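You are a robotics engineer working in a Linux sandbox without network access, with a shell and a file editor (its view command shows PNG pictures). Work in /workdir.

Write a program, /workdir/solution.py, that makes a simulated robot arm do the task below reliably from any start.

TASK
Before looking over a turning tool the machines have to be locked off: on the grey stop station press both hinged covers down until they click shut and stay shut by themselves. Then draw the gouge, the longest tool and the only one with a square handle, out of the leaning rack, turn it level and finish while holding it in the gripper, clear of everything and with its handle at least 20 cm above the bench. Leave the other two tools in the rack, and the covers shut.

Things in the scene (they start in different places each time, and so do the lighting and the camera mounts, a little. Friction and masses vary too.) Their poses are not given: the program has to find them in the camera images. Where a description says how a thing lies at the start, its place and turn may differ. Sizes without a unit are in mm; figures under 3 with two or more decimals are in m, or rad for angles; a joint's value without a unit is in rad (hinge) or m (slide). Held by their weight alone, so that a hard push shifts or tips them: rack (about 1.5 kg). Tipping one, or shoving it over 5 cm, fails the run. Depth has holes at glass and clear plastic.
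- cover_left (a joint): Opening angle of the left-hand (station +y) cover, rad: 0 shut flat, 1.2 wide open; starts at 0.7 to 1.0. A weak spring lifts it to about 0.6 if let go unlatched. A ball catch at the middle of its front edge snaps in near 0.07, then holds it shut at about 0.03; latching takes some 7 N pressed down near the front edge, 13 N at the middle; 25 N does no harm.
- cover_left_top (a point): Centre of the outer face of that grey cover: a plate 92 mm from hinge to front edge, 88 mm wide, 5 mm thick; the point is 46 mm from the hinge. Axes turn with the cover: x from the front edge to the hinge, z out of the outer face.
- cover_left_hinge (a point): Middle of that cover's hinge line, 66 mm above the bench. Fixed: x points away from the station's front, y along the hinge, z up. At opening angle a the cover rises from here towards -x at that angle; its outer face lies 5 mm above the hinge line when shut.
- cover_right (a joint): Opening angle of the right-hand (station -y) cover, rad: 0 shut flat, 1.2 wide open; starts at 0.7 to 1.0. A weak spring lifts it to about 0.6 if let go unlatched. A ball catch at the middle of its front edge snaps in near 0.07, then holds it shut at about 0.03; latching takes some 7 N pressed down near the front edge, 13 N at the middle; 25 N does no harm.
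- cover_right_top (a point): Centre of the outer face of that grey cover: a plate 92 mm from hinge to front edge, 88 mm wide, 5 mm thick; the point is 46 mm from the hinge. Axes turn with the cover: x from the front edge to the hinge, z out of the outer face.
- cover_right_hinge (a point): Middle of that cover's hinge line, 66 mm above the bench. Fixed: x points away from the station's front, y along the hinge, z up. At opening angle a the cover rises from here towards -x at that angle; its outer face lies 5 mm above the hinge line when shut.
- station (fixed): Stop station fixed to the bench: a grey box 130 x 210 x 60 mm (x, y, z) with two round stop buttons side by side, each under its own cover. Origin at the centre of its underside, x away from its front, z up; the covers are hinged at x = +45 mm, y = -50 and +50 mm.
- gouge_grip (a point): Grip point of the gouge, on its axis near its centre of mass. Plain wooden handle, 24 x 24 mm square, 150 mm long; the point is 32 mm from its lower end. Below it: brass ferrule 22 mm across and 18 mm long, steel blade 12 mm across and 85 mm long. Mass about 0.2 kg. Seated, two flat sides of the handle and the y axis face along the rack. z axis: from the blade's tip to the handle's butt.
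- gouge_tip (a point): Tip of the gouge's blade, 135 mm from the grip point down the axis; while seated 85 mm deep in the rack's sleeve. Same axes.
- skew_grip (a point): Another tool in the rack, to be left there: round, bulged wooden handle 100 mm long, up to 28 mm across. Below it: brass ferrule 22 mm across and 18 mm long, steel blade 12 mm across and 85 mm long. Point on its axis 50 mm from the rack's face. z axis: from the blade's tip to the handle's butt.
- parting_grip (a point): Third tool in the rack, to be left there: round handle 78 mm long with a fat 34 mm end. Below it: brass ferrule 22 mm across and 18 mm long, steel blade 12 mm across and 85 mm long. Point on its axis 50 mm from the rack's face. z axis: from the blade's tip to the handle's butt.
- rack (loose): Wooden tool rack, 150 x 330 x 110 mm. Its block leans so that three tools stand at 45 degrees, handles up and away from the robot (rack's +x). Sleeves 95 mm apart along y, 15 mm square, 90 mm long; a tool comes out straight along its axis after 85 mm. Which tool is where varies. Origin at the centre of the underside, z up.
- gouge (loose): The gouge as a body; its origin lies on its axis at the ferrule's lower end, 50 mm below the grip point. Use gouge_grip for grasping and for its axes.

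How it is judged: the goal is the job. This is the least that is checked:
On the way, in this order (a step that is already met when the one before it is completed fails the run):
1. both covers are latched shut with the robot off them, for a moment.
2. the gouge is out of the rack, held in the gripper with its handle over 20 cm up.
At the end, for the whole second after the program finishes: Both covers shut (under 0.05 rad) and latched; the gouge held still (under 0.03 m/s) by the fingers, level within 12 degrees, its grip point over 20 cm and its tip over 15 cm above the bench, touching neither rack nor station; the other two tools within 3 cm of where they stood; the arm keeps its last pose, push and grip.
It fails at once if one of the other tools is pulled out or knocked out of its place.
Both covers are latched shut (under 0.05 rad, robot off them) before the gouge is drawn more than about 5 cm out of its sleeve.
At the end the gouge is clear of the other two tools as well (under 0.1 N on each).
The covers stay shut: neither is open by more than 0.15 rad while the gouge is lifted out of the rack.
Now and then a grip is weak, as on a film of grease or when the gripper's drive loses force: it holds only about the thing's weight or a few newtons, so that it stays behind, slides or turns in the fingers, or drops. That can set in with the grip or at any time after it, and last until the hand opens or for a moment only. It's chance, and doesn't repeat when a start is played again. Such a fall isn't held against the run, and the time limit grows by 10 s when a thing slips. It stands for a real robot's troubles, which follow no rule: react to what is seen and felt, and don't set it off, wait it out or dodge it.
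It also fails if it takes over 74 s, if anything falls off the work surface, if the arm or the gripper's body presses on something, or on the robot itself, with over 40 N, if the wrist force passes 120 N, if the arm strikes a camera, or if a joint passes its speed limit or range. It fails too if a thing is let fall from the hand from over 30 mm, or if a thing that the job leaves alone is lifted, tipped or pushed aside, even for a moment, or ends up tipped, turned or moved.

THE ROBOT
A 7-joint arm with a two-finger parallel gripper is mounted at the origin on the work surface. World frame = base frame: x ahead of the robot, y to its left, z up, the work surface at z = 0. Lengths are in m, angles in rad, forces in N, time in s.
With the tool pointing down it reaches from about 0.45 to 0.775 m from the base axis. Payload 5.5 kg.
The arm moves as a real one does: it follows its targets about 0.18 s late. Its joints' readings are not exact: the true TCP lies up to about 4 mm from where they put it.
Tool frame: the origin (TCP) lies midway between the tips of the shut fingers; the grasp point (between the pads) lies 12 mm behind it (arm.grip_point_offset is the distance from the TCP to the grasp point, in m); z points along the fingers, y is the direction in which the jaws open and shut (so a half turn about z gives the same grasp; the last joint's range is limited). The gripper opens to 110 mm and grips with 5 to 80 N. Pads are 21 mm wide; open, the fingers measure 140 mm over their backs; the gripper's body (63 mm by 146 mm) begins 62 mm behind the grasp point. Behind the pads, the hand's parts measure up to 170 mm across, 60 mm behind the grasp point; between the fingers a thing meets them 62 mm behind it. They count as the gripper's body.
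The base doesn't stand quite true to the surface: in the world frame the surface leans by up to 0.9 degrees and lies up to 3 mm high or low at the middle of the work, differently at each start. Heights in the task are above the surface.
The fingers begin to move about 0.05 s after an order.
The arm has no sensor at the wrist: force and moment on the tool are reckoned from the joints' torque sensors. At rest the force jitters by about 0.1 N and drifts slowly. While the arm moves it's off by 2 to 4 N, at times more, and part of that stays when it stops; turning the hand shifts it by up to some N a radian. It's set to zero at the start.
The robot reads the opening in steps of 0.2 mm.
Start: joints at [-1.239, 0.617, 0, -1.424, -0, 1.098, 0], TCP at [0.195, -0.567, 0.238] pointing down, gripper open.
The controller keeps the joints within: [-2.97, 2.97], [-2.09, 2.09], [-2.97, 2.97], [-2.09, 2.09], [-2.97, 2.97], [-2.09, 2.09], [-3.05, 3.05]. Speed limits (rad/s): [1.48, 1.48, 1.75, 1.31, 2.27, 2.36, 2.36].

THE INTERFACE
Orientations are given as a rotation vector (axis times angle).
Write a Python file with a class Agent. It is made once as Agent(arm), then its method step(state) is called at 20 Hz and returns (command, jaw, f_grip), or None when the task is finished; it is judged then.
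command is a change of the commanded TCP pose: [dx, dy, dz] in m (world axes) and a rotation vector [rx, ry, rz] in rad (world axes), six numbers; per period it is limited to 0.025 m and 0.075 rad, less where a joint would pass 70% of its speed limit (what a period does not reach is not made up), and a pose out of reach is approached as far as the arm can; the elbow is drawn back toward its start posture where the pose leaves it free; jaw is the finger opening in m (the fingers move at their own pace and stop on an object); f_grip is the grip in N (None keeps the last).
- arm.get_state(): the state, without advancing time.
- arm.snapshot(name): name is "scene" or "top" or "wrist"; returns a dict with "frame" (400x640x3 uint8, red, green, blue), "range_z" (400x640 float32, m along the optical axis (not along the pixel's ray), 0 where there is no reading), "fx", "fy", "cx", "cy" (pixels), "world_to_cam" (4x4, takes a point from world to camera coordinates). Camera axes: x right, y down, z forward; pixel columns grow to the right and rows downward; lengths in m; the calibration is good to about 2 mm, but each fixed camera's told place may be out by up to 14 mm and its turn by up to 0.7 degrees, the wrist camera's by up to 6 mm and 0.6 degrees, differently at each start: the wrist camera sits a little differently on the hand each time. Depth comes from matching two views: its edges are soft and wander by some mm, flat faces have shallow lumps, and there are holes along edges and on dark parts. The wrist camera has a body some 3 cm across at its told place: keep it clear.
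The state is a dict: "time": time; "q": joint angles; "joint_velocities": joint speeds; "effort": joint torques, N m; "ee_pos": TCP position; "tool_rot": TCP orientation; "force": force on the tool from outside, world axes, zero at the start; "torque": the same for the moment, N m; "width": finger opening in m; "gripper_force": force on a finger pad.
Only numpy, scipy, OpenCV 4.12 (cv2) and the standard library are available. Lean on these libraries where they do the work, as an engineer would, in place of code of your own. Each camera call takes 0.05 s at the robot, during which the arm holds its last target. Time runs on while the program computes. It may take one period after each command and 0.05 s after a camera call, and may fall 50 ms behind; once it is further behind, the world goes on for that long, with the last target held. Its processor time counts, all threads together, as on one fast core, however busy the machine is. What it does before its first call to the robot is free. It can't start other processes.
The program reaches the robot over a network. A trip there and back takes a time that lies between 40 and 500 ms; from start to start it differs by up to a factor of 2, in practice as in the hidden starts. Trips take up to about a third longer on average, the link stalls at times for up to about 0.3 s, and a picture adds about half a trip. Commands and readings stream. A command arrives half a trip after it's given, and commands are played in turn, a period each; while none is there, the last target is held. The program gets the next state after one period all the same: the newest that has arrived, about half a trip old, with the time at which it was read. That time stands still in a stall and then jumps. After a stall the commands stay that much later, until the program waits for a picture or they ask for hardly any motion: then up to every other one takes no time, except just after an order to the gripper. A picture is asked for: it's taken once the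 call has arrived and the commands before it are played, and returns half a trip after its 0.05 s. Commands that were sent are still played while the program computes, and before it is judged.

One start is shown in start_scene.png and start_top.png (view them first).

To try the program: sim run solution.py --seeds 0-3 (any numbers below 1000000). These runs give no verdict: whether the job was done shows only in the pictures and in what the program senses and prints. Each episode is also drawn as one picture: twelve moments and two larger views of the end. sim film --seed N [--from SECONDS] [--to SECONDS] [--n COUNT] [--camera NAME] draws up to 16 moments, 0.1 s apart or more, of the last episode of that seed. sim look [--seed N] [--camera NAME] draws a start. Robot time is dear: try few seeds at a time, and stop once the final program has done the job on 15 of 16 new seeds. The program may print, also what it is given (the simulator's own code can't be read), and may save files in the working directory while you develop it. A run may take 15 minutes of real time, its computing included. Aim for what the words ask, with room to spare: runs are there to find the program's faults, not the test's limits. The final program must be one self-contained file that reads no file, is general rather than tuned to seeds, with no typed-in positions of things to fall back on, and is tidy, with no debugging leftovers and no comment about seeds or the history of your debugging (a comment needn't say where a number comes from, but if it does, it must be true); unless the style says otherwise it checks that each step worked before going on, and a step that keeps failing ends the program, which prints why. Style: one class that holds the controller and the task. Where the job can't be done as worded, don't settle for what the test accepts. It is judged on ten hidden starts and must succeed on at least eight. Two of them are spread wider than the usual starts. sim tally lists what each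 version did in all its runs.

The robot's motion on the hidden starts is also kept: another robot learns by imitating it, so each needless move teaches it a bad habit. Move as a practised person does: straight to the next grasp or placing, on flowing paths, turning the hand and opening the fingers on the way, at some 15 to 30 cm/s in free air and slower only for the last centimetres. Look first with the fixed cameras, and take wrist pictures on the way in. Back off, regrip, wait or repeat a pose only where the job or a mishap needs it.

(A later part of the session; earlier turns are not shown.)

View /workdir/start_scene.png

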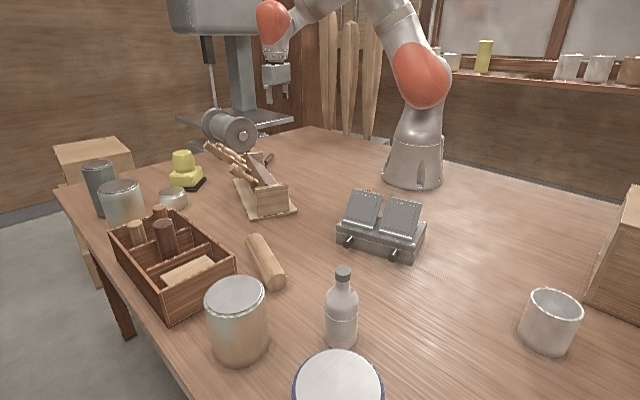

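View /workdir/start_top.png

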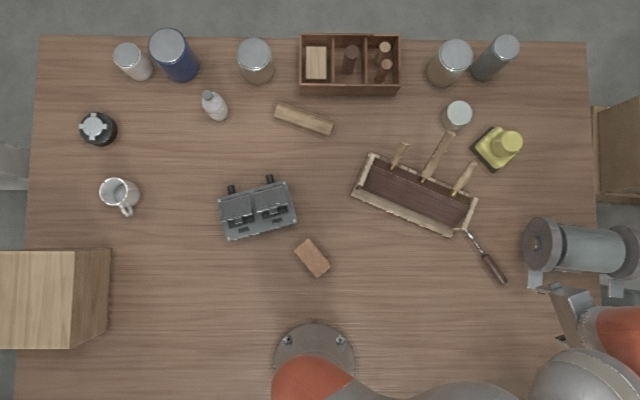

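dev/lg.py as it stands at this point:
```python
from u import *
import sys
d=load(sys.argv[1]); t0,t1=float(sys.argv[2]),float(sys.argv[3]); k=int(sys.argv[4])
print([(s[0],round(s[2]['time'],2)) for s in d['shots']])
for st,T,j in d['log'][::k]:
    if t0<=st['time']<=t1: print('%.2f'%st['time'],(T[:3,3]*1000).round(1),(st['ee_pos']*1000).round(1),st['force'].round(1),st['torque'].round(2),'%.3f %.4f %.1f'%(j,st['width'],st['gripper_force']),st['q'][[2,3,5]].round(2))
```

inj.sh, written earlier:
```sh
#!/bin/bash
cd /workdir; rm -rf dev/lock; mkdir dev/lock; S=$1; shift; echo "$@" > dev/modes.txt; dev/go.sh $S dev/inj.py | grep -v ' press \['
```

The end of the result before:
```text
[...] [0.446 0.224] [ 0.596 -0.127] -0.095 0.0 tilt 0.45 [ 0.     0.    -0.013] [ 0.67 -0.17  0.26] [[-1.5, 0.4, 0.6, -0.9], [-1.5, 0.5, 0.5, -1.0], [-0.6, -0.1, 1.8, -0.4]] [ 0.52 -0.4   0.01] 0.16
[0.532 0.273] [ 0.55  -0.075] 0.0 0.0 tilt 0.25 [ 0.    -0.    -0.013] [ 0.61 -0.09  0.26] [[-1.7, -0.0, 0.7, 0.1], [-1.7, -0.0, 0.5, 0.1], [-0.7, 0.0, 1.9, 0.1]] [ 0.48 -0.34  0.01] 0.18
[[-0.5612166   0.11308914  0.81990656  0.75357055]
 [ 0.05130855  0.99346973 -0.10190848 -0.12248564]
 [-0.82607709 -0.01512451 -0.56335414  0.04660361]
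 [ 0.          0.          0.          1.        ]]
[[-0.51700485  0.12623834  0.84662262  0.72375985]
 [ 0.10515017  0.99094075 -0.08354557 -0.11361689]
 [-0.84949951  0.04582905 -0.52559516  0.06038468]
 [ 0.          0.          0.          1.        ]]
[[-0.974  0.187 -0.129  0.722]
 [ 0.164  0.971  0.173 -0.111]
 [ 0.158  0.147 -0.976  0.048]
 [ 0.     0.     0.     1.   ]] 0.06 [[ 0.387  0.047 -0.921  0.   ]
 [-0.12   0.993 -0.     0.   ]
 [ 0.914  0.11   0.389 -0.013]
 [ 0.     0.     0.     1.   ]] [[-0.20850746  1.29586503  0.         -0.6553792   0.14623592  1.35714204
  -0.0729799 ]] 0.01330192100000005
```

```bash
cd /workdir; dev/inj.sh 21-21 level,18,24,0.04; dev/inj.sh 24-27 short level,1,200,weak draw,1,60,0.03 level,10,16,0.04
```

```text
seed 21: ran (24.62 s, 0.33 s of it while the program computed)
  peaks (forces smoothed over 0.04 s; joint_speed as a share of its limit): {'wrist_N': 23.76, 'joint_speed': 0.54}
  printed:
    MODE level,18,24,0.04
    8.92 gouge [ 0.685 -0.128  0.124] [ 0.75 -0.08  0.66] depth 0.08551425344194534
    10.66 grasped [ 0.      0.     -0.0125] ang -112.9 w 0.0237 f 50 [-0.6  0.5  3.4] [-0.19  0.83 -0.   -1.46  0.05  0.53 -0.13]
    11.65 hold True [-0.0004  0.     -0.0116] ang -112.5 world [ 0.77  -0.136  0.202] pitch 41.0 w 0.0237 f 50
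    The gouge is not in the hand.
    13.31 hold False [-0.0004  0.     -0.0116] ang -112.5 world [ 0.65  -0.114  0.27 ] pitch -0.0 w 0.0085 f 0
    13.31 find [ 0.65  -0.114  0.27 ]
    Looking for the gouge on the bench.
    16.18 spot (array([ 0.723, -0.123,  0.061]), array([ 0.72, -0.33, -0.61]))
    18.59 gouge [ 0.689 -0.107  0.076] [ 0.78 -0.21 -0.59] depth None
    20.71 grasped [ 0.      0.     -0.0125] ang -55.6 w 0.0237 f 52 [2.5 0.1 1.7] [-0.27  1.06  0.06 -1.11  0.2   0.99  0.06]
    21.71 hold True [ 0.0055  0.     -0.0183] ang -56.5 world [ 0.684 -0.106  0.218] pitch -35.2 w 0.0237 f 50
    23.15 hold True [ 0.0016  0.     -0.0156] ang -56.3 world [ 0.749 -0.115  0.27 ] pitch -0.1 w 0.0237 f 50
    Done: the covers are latched and the gouge is held level.
    log r059369
seed 21 drawn, picture: /workdir/pics/film_22_21.png
1 run
seed 24: ran (18.97 s, 0.13 s of it while the program computed)
  peaks (forces smoothed over 0.04 s; joint_speed as a share of its limit): {'wrist_N': 24.5, 'joint_speed': 0.53}
  printed:
    MODE draw,1,60,0.03
    8.59 gouge [ 0.632 -0.101  0.125] [ 0.73 -0.09  0.68] depth 0.08525423046259496
    10.35 grasped [-0.     -0.     -0.0125] ang -118.6 w 0.0237 f 50 [-1.9 -3.4  1.9] [-0.2   0.75  0.03 -1.59  0.06  0.56 -0.13]
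    11.35 hold True [0.0894 0.     0.0378] ang -118.0 world [ 0.64  -0.101  0.134] pitch 42.1 w 0.0301 f 0
    The gouge slid in the fingers; seating it to regrip.
    12.08 find [ 0.634 -0.1    0.128]
    13.12 gouge [ 0.632 -0.099  0.125] [ 0.73 -0.09  0.68] depth 0.08527331572553648
    14.78 grasped [ 0.      0.     -0.0125] ang -118.6 w 0.0240 f 49 [-1.5 -5.7  2.7] [-0.18  0.75  0.02 -1.59  0.03  0.56 -0.08]
    15.78 hold True [-0.0003  0.     -0.012 ] ang -118.5 world [ 0.714 -0.109  0.204] pitch 42.5 w 0.0240 f 49
    17.45 hold True [-0.0003  0.     -0.0119] ang -118.5 world [ 0.614 -0.094  0.27 ] pitch -0.0 w 0.0240 f 49
    Done: the covers are latched and the gouge is held level.
    log r122596
seed 25: ran (20.43 s, 0.43 s of it while the program computed)
  peaks (forces smoothed over 0.04 s; joint_speed as a share of its limit): {'wrist_N': 26.39, 'joint_speed': 0.55}
  printed:
    MODE short
    A cover did not latch; pressing again.
    14.28 gouge [ 0.565 -0.176  0.125] [ 0.75 -0.02  0.67] depth 0.08447357810245484
    16.23 grasped [-0.      0.     -0.0125] ang -118.6 w 0.0237 f 50 [-1.8 -0.6  4.4] [-0.33  0.68  0.01 -1.73  0.11  0.51 -0.38]
    17.23 hold True [-0.0002  0.     -0.0122] ang -118.5 world [ 0.649 -0.179  0.202] pitch 41.6 w 0.0237 f 50
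    18.91 hold True [-0.0002  0.     -0.0121] ang -118.5 world [ 0.609 -0.166  0.27 ] pitch -0.0 w 0.0237 f 50
    Done: the covers are latched and the gouge is held level.
    log r127126
seed 26: ran (28.7 s, 0.38 s of it while the program computed)
  peaks (forces smoothed over 0.04 s; joint_speed as a share of its limit): {'wrist_N': 26.68, 'joint_speed': 0.54}
  printed:
    MODE level,1,200,weak
    8.26 gouge [ 0.478 -0.222  0.124] [ 0.74 -0.09  0.66] depth 0.08431630500642966
    10.03 grasped [ 0.      0.     -0.0125] ang -118.6 w 0.0237 f 50 [0.4 3.  3.8] [-0.5   0.59  0.03 -1.92  0.16  0.43 -0.5 ]
    11.03 hold True [-0.0004  0.     -0.0118] ang -118.8 world [ 0.562 -0.231  0.201] pitch 41.7 w 0.0237 f 50
    12.81 hold True [-0.0005  0.     -0.0116] ang -118.6 world [ 0.57  -0.232  0.27 ] pitch -0.1 w 0.0240 f 5
    The hold is not secure; laying the gouge down to regrip.
    17.19 find [ 0.577 -0.135  0.018]
    Looking for the gouge on the bench.
    20.04 spot (array([ 0.614, -0.153,  0.01 ]), array([ 0.88, -0.47, -0.03]))
    22.37 gouge [ 0.577 -0.129  0.008] [ 0.91 -0.41 -0.01] depth None
    24.65 grasped [-0.     -0.0001 -0.0072] ang -90.0 w 0.0237 f 50 [-1.4  1.9 10. ] [-0.21  0.97 -0.02 -1.51  0.06  0.67  0.15]
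    25.82 hold True [-0.      0.     -0.0069] ang -89.8 world [ 0.577 -0.129  0.207] pitch -0.7 w 0.0237 f 50
    27.17 hold True [-0.      0.     -0.0069] ang -89.7 world [ 0.577 -0.129  0.27 ] pitch -0.1 w 0.0237 f 50
    Done: the covers are latched and the gouge is held level.
    log r154064
seed 27: ran (23.8 s, 0.28 s of it while the program computed)
  peaks (forces smoothed over 0.04 s; joint_speed as a share of its limit): {'wrist_N': 23.02, 'joint_speed': 0.54}
  printed:
    MODE level,10,16,0.04
    8.72 gouge [ 0.566 -0.085  0.126] [ 0.73 -0.13  0.68] depth 0.08528979839211057
    10.47 grasped [ 0.      0.     -0.0125] ang -118.6 w 0.0237 f 50 [-2.2  4.7  3. ] [-0.15  0.64 -0.01 -1.81  0.05  0.45 -0.05]
    11.47 hold True [-0.0003  0.     -0.0119] ang -118.7 world [ 0.648 -0.098  0.206] pitch 42.6 w 0.0237 f 50
    The gouge is not in the hand.
    12.64 hold False [-0.0003  0.     -0.0119] ang -118.7 world [ 0.624 -0.095  0.268] pitch 9.9 w 0.0059 f 0
    12.64 find [ 0.624 -0.095  0.268]
    Looking for the gouge on the bench.
    15.34 spot (array([ 0.703, -0.102,  0.042]), array([ 0.95, -0.12, -0.29]))
    17.87 gouge [ 0.664 -0.097  0.048] [ 0.95 -0.1  -0.29] depth None
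    20.05 grasped [ 0.     -0.     -0.0125] ang -90.0 w 0.0237 f 50 [-0.2  2.  -2. ] [-0.13  1.24 -0.03 -0.82  0.02  1.38 -0.04]
    21.20 hold True [-0.      0.     -0.0116] ang -90.0 world [ 0.663 -0.097  0.211] pitch -17.1 w 0.0237 f 50
    22.34 hold True [-0.      0.     -0.0116] ang -90.0 world [ 0.66  -0.096  0.27 ] pitch 0.0 w 0.0237 f 50
    Done: the covers are latched and the gouge is held level.
    log r135991
seed 24 drawn, picture: /workdir/pics/film_26_24.png
seed 25 drawn, picture: /workdir/pics/film_26_25.png
seed 26 drawn, picture: /workdir/pics/film_26_26.png
seed 27 drawn, picture: /workdir/pics/film_26_27.png
4 run
```

View /workdir/pics/film_26_26.png

View /workdir/pics/film_22_21.png

```bash
cd /workdir/dev; python3 lg.py r154064 12.8 26 4 | cut -c1-110; python3 lg.py r059369 18.5 23 3 | cut -c1-110
```

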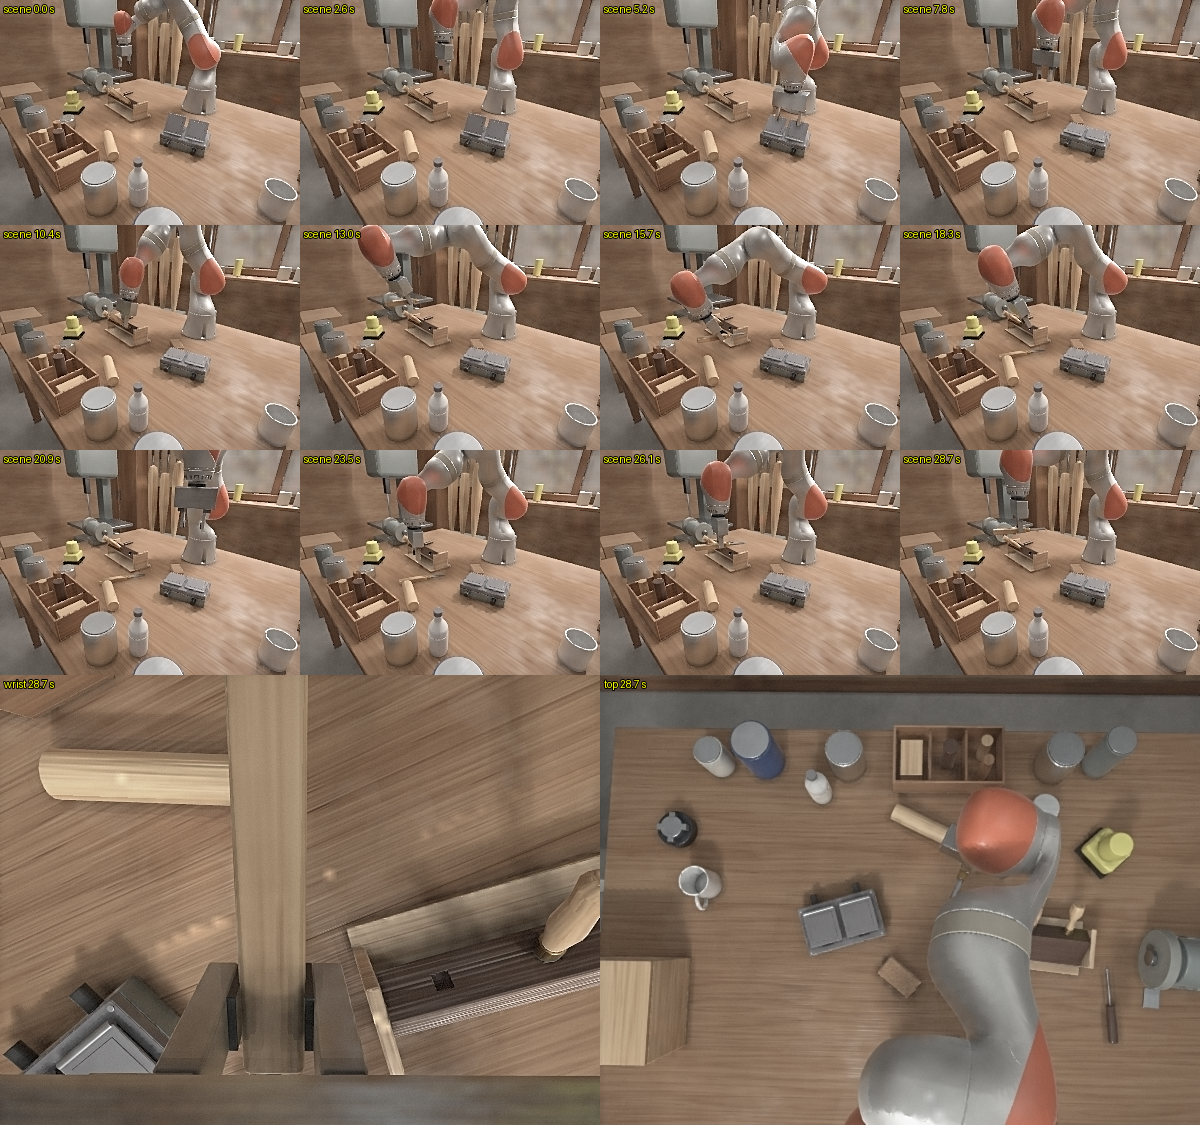

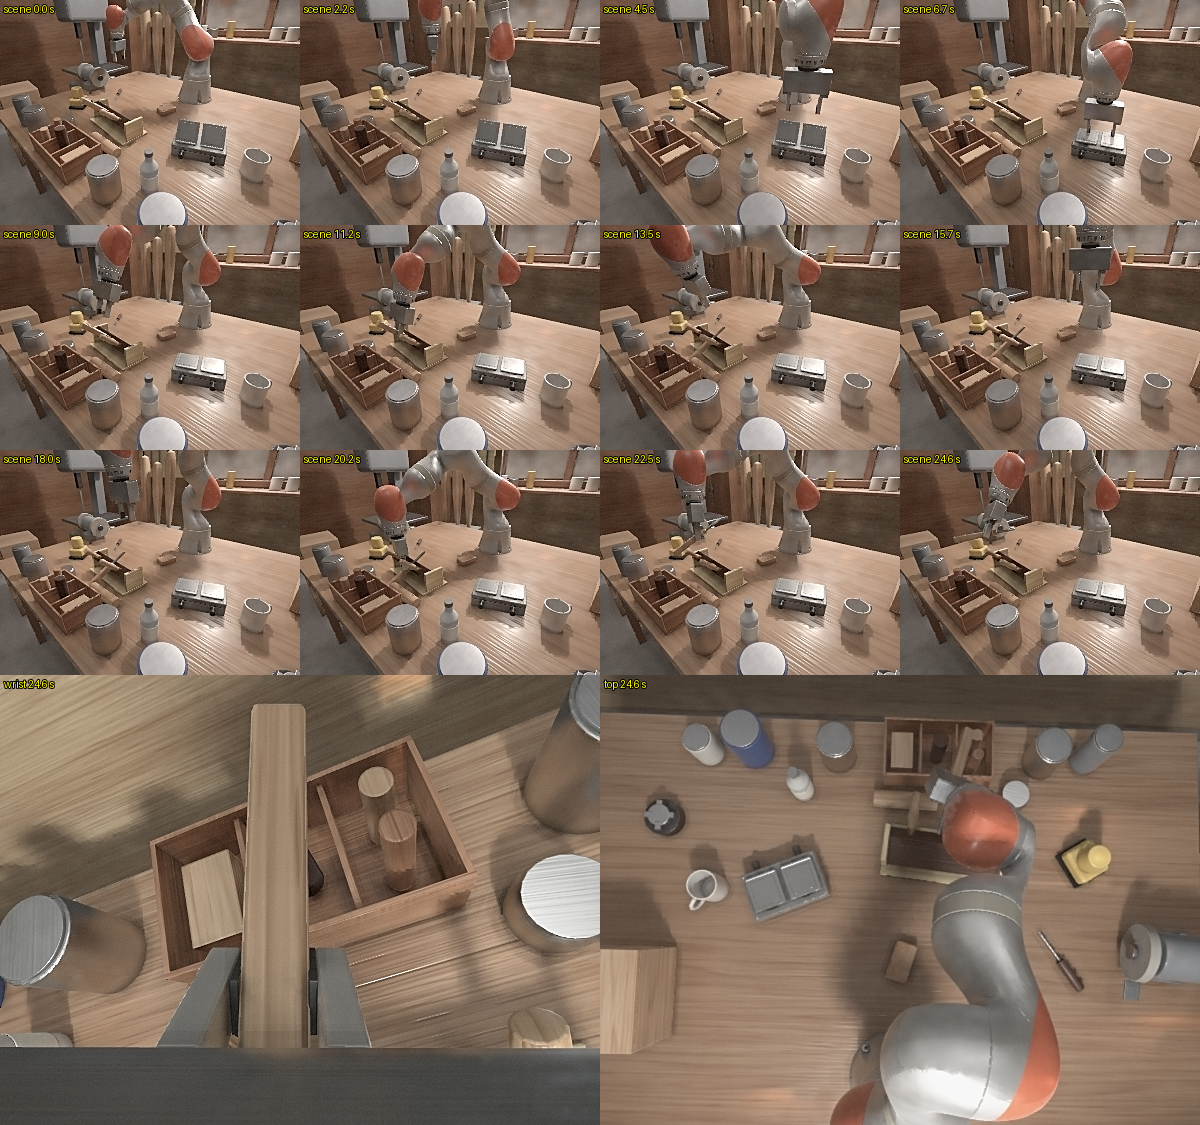

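```text
[('wrist', 0.0), ('top', 0.0), ('wrist', 3.93), ('scene', 8.26), ('wrist', 8.26), ('wrist', 11.03), ('wrist', 
12.81 [ 564.  -231.7  261. ] [ 564.3 -232.   256.9] [-0.6  1.3 -2.2] [ 0.03 -0.63  0.25] 0.000 0.0240 5.0 [-0.
13.39 [ 564.4 -226.9  277.8] [ 564.  -231.7  260. ] [-1.   0.1 -3.5] [-0.16 -0.7   0.09] 0.000 0.0240 5.0 [-0.
13.59 [ 567.  -192.8  290.5] [ 564.1 -230.3  267.8] [-0.2  0.6 -3.9] [-0.08 -0.81  0.23] 0.000 0.0240 5.0 [-0.
13.79 [ 570.2 -151.1  283.8] [ 565.5 -213.8  283.8] [-0.6 -0.6 -4. ] [-0.34 -0.34  0.3 ] 0.000 0.0240 5.0 [-0.
13.99 [ 571.6 -133.9  278.8] [ 568.7 -174.9  286.7] [-0.3  1.7 -2.9] [-0.18 -0.65  0.15] 0.000 0.0240 5.0 [-0.
14.20 [ 571.7 -132.3  270.5] [ 571.  -143.6  281.1] [ 0.6  3.3 -3.8] [-0.06 -0.76  0.23] 0.000 0.0240 5.0 [-0.
14.39 [ 571.7 -132.3  242. ] [ 571.7 -134.   276.4] [ 0.2  2.7 -3.1] [-0.1  -0.54  0.35] 0.000 0.0240 5.0 [-0.
14.58 [ 571.7 -132.3  212.1] [ 571.8 -132.6  259.4] [-1.3  1.3 -3.1] [-0.26 -0.43  0.23] 0.000 0.0240 5.0 [-0.
14.80 [ 571.7 -132.3  182.2] [ 571.9 -132.4  228.9] [-0.6  0.2 -3.7] [-0.37 -0.54  0.06] 0.000 0.0240 5.0 [-0.
14.99 [ 571.7 -132.3  152.2] [ 571.9 -132.3  200.4] [-0.2  0.2 -3.7] [-0.37 -0.6   0.05] 0.000 0.0240 5.0 [-0.
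15.20 [ 571.7 -132.3  122.3] [ 571.9 -132.3  169.3] [-0.3  0.6 -3.5] [-0.33 -0.59  0.11] 0.000 0.0240 5.0 [-0.
15.39 [ 571.7 -132.3   92.4] [ 571.8 -132.3  140.6] [-0.5  2.5 -3.3] [-0.07 -0.59  0.44] 0.000 0.0240 5.0 [-0.
15.60 [ 571.7 -132.3   62.5] [ 571.8 -132.3  109.5] [-1.5  2.8 -2.8] [ 0.03 -0.6   0.55] 0.000 0.0240 5.0 [-0.
15.79 [ 571.7 -132.3   39.5] [ 571.8 -132.3   80.8] [-1.6  0.5 -3.5] [-0.32 -0.44  0.18] 0.000 0.0240 5.0 [-0.
16.00 [ 571.7 -132.3   31.1] [ 571.7 -132.3   51.6] [-1.4  2.2 -5.4] [-0.2  -0.4   0.38] 0.000 0.0240 5.0 [-0.
16.19 [ 571.7 -132.3   23.1] [ 571.6 -132.3   37.1] [-0.4  1.4 -3.9] [-0.22 -0.63  0.26] 0.000 0.0240 5.0 [ 0.
16.40 [ 571.7 -132.3   15.2] [ 571.7 -132.3   27.7] [ 0.7  1.8 -3.6] [-0.16 -0.73  0.29] 0.000 0.0240 5.0 [ 0.
16.54 [ 571.7 -132.3    8.3] [ 571.7 -132.3   22. ] [ 0.2  1.6 -3.4] [-0.18 -0.71  0.27] 0.000 0.0240 5.0 [ 0.
16.80 [ 571.7 -132.3    8.3] [ 571.7 -132.3   11.9] [-0.8  2.1 -4. ] [-0.12 -0.59  0.39] 0.000 0.0240 5.0 [ 0.
16.99 [ 571.7 -132.3    8.3] [ 571.6 -132.3    8.7] [-1.   1.8 -3.3] [-0.15 -0.58  0.34] 0.060 0.0237 50.0 [ 0
17.19 [ 571.7 -132.2   12.2] [ 571.7 -132.3    8.4] [-1.   1.7 -0.7] [-0.09 -0.42  0.32] 0.060 0.0585 0.0 [ 0.
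17.40 [ 571.5 -131.7   30. ] [ 571.6 -132.3    8.9] [-1.   1.6 -2. ] [-0.12 -0.4   0.31] 0.060 0.0599 0.0 [ 0.
17.60 [ 570.3 -127.4   75.6] [ 571.6 -132.    19.8] [-1.   1.9 -3.8] [-0.12 -0.17  0.39] 0.060 0.0599 0.0 [ 0.
17.79 [ 566.7 -115.4  129.1] [ 571.1 -130.2   48.3] [-1.1  0.9 -3.4] [-0.23 -0.18  0.3 ] 0.060 0.0599 0.0 [ 0.
18.00 [560.8 -95.3 179.8] [ 569.3 -122.3   99.3] [ 0.5  1.  -2.8] [-0.21 -0.3   0.27] 0.060 0.0599 0.0 [ 0.03 
18.19 [552.5 -67.  226.1] [ 565.1 -107.7  149. ] [-0.9  1.2 -2.7] [-0.25 -0.05  0.32] 0.060 0.0599 0.0 [ 0.04 
18.39 [542.  -31.2 266.4] [558.4 -84.3 198. ] [-0.5  2.  -1.2] [-0.09 -0.23  0.46] 0.060 0.0599 0.0 [ 0.06 -1.
18.60 [529.6  10.8 299.4] [548.8 -51.6 243.6] [-0.   0.6 -1.9] [-0.28 -0.18  0.2 ] 0.060 0.0599 0.0 [ 0.08 -1.
18.80 [515.9  57.6 324.8] [537.5 -13.  280.8] [0.2 1.2 0.3] [-0.09 -0.4   0.29] 0.060 0.0599 0.0 [ 0.11 -1.3  
18.99 [501.1 107.6 342.1] [525.1  29.1 309.4] [-0.2  1.2  0.4] [-0.09 -0.32  0.24] 0.060 0.0599 0.0 [ 0.14 -1.
19.19 [485.8 159.7 350.2] [511.   77.2 331.6] [-0.1  0.8 -0.8] [-0.21 -0.07  0.24] 0.060 0.0599 0.0 [ 0.17 -1.
19.40 [471.1 209.8 345.3] [495.4 130.1 345.6] [-0.9  1.1 -0.5] [-0.19  0.06  0.38] 0.060 0.0599 0.0 [ 0.21 -1.
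19.60 [463.8 234.4 327.4] [480.2 181.8 348.1] [-0.3  0.8  0.8] [-0.03 -0.04  0.01] 0.060 0.0599 0.0 [ 0.24 -1.
19.80 [463.4 236.  320. ] [468.3 220.7 337.1] [-1.5  1.8  0. ] [0.07 0.09 0.13] 0.060 0.0599 0.0 [ 0.25 -1.56 
20.00 [463.4 236.  320. ] [464.  233.9 323.8] [ 0.4  1.  -1.1] [-0.03  0.03 -0.06] 0.060 0.0599 0.0 [ 0.24 -1.
20.47 [468.8 223.7 323.7] [463.4 235.9 320. ] [ 0.8  1.1 -0.7] [-0.05  0.03 -0.07] 0.060 0.0599 0.0 [ 0.22 -1.
20.68 [484.9 187.  328.3] [465.8 230.4 321.8] [-0.5  2.2 -1.6] [-0.12  0.19  0.08] 0.060 0.0599 0.0 [ 0.21 -1.
20.88 [507.1 136.3 327.1] [476.6 206.5 326.1] [-0.7  3.3 -1.2] [-0.05  0.22  0.28] 0.060 0.0599 0.0 [ 0.18 -1.
21.07 [529.4  85.7 321. ] [496.3 162.7 327.7] [ 0.2  2.  -0.3] [0.01 0.06 0.22] 0.060 0.0599 0.0 [ 0.13 -1.57 
21.27 [551.4  35.6 311.3] [518.3 112.9 324.1] [-0.5  0.9 -0.7] [-0.09  0.15  0.19] 0.060 0.0599 0.0 [ 0.07 -1.
21.48 [573.2 -14.  298.5] [540.4  62.7 316.5] [-0.9  1.2  0. ] [0.04 0.04 0.31] 0.060 0.0599 0.0 [ 0.02 -1.51 
21.67 [594.6 -62.7 282.3] [561.4  14.9 305.9] [ 1.   1.6 -2. ] [-0.12  0.3   0.21] 0.060 0.0599 0.0 [-0.02 -1.
21.87 [ 615.4 -110.   262.1] [583.  -34.3 291.8] [ 0.9  1.9 -1.3] [-0.02  0.22  0.29] 0.060 0.0599 0.0 [-0.06 
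22.07 [ 632.  -147.9  240.2] [604.1 -82.4 274. ] [ 1.7 -1.2 -0.7] [-0.11 -0.01 -0.12] 0.060 0.0599 0.0 [-0.09 
22.27 [ 638.4 -162.5  229.1] [ 622.8 -125.4  253.3] [ 0.9  1.4 -0.9] [0.03 0.07 0.47] 0.060 0.0599 0.0 [-0.11 
22.64 [ 635.2 -162.   221.6] [ 638.2 -162.1  229.2] [ 0.5  0.  -1.1] [-0.02  0.06  0.11] 0.060 0.0599 0.0 [-0.
22.86 [ 620.  -153.8  194.3] [ 637.4 -163.   225.2] [ 0.9 -0.5  0.9] [-0.04 -0.11 -0.04] 0.060 0.0599 0.0 [-0.
23.05 [ 604.2 -145.1  159.6] [ 628.7 -158.4  209.6] [1.3 0.7 0.2] [0.02 0.04 0.21] 0.060 0.0599 0.0 [-0.09 -1.
23.26 [ 591.7 -138.2  123.2] [ 612.8 -149.8  177.5] [-0.6  0.7 -0.4] [-0.    0.14  0.12] 0.060 0.0599 0.0 [-0.
23.46 [ 583.  -133.1   85.4] [ 598.8 -142.   142.3] [-0.   1.3 -0.4] [0.02 0.12 0.22] 0.060 0.0599 0.0 [-0.06 
23.65 [ 578.3 -130.    46.7] [ 588.4 -136.2  106.9] [1.  1.6 0.1] [ 0.05 -0.03  0.29] 0.060 0.0599 0.0 [-0.05 
23.85 [ 577.3 -129.1   19.5] [ 581.4 -131.9   68.8] [ 0.8  1.2 -0.6] [0.02 0.11 0.18] 0.060 0.0599 0.0 [-0.04 
24.06 [ 577.3 -128.8    4. ] [ 578.1 -129.7   33.2] [ 0.6  1.5 -1.1] [ 0.04 -0.03  0.28] 0.060 0.0599 0.0 [-0.
24.25 [ 577.3 -128.8    0.6] [ 577.4 -129.1   13.6] [ 0.7  1.7 -0.5] [0.03 0.02 0.33] 0.060 0.0599 0.0 [-0.03 
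24.46 [ 577.3 -128.8    0.6] [ 577.2 -128.8    2.5] [1.2 1.7 1.2] [ 0.07 -0.4   0.32] 0.000 0.0599 0.0 [-0.02 
24.65 [ 577.3 -128.8    1.9] [ 577.3 -128.7    1. ] [-1.4  1.9 10. ] [0.06 0.21 0.28] 0.000 0.0237 49.9 [-0.02
24.85 [ 577.3 -128.8   21.9] [ 577.3 -128.7    1.1] [ 1.2  1.4 -0. ] [ 0.07 -0.32  0.25] 0.000 0.0237 49.8 [-0
25.06 [ 577.3 -128.8   60.9] [ 577.1 -128.7   10.7] [ 0.8  0.8 -4.3] [0.01 0.05 0.17] 0.000 0.0237 49.8 [-0.02
25.25 [ 577.3 -128.8  100.4] [ 577.3 -128.8   39.6] [-1.3  2.  -3.1] [0.04 0.17 0.35] 0.000 0.0237 49.8 [-0.02
25.46 [ 577.3 -128.8  139.8] [ 577.5 -128.8   79.4] [ 0.9  0.9 -2.5] [ 0.03 -0.02  0.17] 0.000 0.0237 49.8 [-0
25.66 [ 577.3 -128.8  178.6] [ 577.6 -128.8  118.8] [ 0.9  1.4 -4.1] [-0.01  0.31  0.23] 0.000 0.0237 49.8 [-0
25.82 [ 577.3 -128.8  197. ] [ 577.6 -128.8  150. ] [ 0.7  1.3 -3.5] [0.   0.27 0.22] 0.000 0.0237 49.8 [-0.02
[('wrist', 0.0), ('top', 0.0), ('wrist', 4.47), ('scene', 8.92), ('wrist', 8.92), ('wrist', 11.65), ('wrist', 
18.54 [ 694.4 -127.8  273. ] [ 679.9 -103.7  289.2] [ 1.7 -0.9 -0.3] [-0.11 -0.17  0.12] 0.060 0.0599 0.0 [-0.
18.86 [ 693.6 -127.9  265.3] [ 693.3 -126.2  274.1] [0.7 1.4 0.9] [-0.46 -0.34  0.29] 0.060 0.0599 0.0 [-0.1  
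19.01 [ 691.8 -127.7  244.3] [ 694.  -127.5  271.5] [0.5 1.3 2.2] [-0.39 -0.34  0.18] 0.060 0.0599 0.0 [-0.1  
19.16 [ 690.2 -126.9  221.7] [ 693.5 -127.7  261.2] [0.9 2.  1.5] [-0.27 -0.22  0.27] 0.060 0.0599 0.0 [-0.09 
19.31 [ 688.9 -125.3  197.1] [ 692.1 -127.7  241.7] [0.7 0.7 1.2] [-0.32 -0.21  0.17] 0.060 0.0599 0.0 [-0.07 
19.46 [ 688.  -122.5  168. ] [ 690.7 -126.9  219.3] [1.8 1.6 1.6] [-0.55 -0.11  0.44] 0.060 0.0599 0.0 [-0.04 
19.61 [ 687.7 -118.7  138.7] [ 689.4 -125.2  193.6] [ 0.2 -0.6  1. ] [-0.38  0.    0.09] 0.060 0.0599 0.0 [-0.
19.76 [ 688.2 -113.8  109.6] [ 688.4 -122.4  165.5] [0.8 0.6 1.5] [-0.72 -0.01  0.3 ] 0.060 0.0599 0.0 [ 0.02 
19.91 [ 689.  -109.2   86.8] [ 688.2 -118.3  136.6] [1.1 0.9 0.7] [-0.52  0.09  0.29] 0.060 0.0599 0.0 [ 0.03 
20.06 [ 689.5 -106.5   74.8] [ 688.6 -113.5  108.6] [0.2 1.  0.3] [-0.61 -0.03  0.11] 0.060 0.0599 0.0 [ 0.04 
20.20 [ 690.  -104.3   64.7] [ 689.  -109.6   89.1] [0.4 1.1 0.6] [-0.65 -0.02  0.18] 0.060 0.0599 0.0 [ 0.05 
20.36 [ 690.  -104.1   63.9] [ 689.6 -106.5   74.7] [0.3 0.1 0.5] [-0.45 -0.11 -0.05] 0.060 0.0599 0.3 [ 0.05 
20.51 [ 690.  -104.1   63.9] [ 689.9 -104.8   66.6] [0.7 0.4 0.2] [-0.46 -0.09  0.03] 0.000 0.0599 0.4 [ 0.06 
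20.66 [ 690.  -104.1   63.9] [ 690.  -104.2   64.4] [2.4 5.3 4.2] [ 0.92 -0.71 -0.17] 0.000 0.0402 4.2 [ 0.06 
20.80 [ 690.  -104.1   71.3] [ 690.2 -104.2   64.1] [ 1.4 -0.5  1.3] [-0.5 -0.1 -0. ] 0.000 0.0237 49.6 [ 0.06
20.96 [ 690.  -104.1   93.3] [ 689.9 -104.1   65.3] [ 0.1  0.8 -2.8] [-0.49  0.13  0.12] 0.000 0.0237 49.7 [ 0
21.10 [ 690.  -104.1  122.3] [ 689.9 -104.1   71.4] [ 0.7  1.4 -3.4] [-0.5   0.17  0.23] 0.000 0.0237 49.7 [ 0
21.25 [ 690.  -104.1  151.3] [ 689.9 -104.1   89. ] [ 1.9  1.8 -2.6] [-0.59  0.24  0.52] 0.000 0.0237 49.7 [ 0
21.41 [ 690.  -104.1  179.5] [ 690.2 -104.1  116.8] [-0.6  1.3 -2.5] [-0.37  0.15  0.05] 0.000 0.0237 49.7 [ 0
21.55 [ 690.  -104.1  195.5] [ 690.3 -104.2  143.6] [-0.4  1.5 -1.6] [-0.55  0.08  0.12] 0.000 0.0237 49.7 [ 0
21.71 [ 690.1 -104.1  201.6] [ 690.3 -104.2  172.6] [-0.2  1.4  0.5] [-0.68 -0.    0.12] 0.000 0.0237 49.7 [ 0
22.04 [ 691.4 -104.3  213.4] [ 690.1 -104.1  198.5] [ 0.5  1.5 -1.6] [-0.53  0.14  0.25] 0.000 0.0237 49.7 [ 0
22.20 [ 701.6 -105.9  234.6] [ 690.2 -104.1  203.3] [ 0.2  1.3 -3.4] [-0.42  0.21  0.2 ] 0.000 0.0237 49.7 [ 0
22.34 [ 716.5 -108.1  246.9] [ 693.1 -104.6  215.7] [ 0.2  1.  -3.7] [-0.24  0.32  0.11] 0.000 0.0237 49.7 [ 0
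22.49 [ 731.5 -110.4  253.5] [ 703.6 -106.1  233. ] [ 1.9  0.3 -2. ] [-0.19  0.57  0.36] 0.000 0.0237 49.7 [ 0
22.64 [ 746.5 -112.6  257. ] [ 717.6 -108.   244.9] [-0.2  1.5 -0.4] [-0.52  0.46  0.09] 0.000 0.0237 49.7 [ 0
22.80 [ 757.2 -114.3  258.2] [ 733.3 -110.3  252. ] [0.4 2.2 1. ] [-0.89  0.68  0.24] 0.000 0.0237 49.7 [ 0.12
22.95 [ 759.3 -114.6  258.2] [ 747.4 -112.4  255.6] [ 0.1  1.6 -1.4] [-0.46  0.92  0.08] 0.000 0.0237 49.7 [ 0
```

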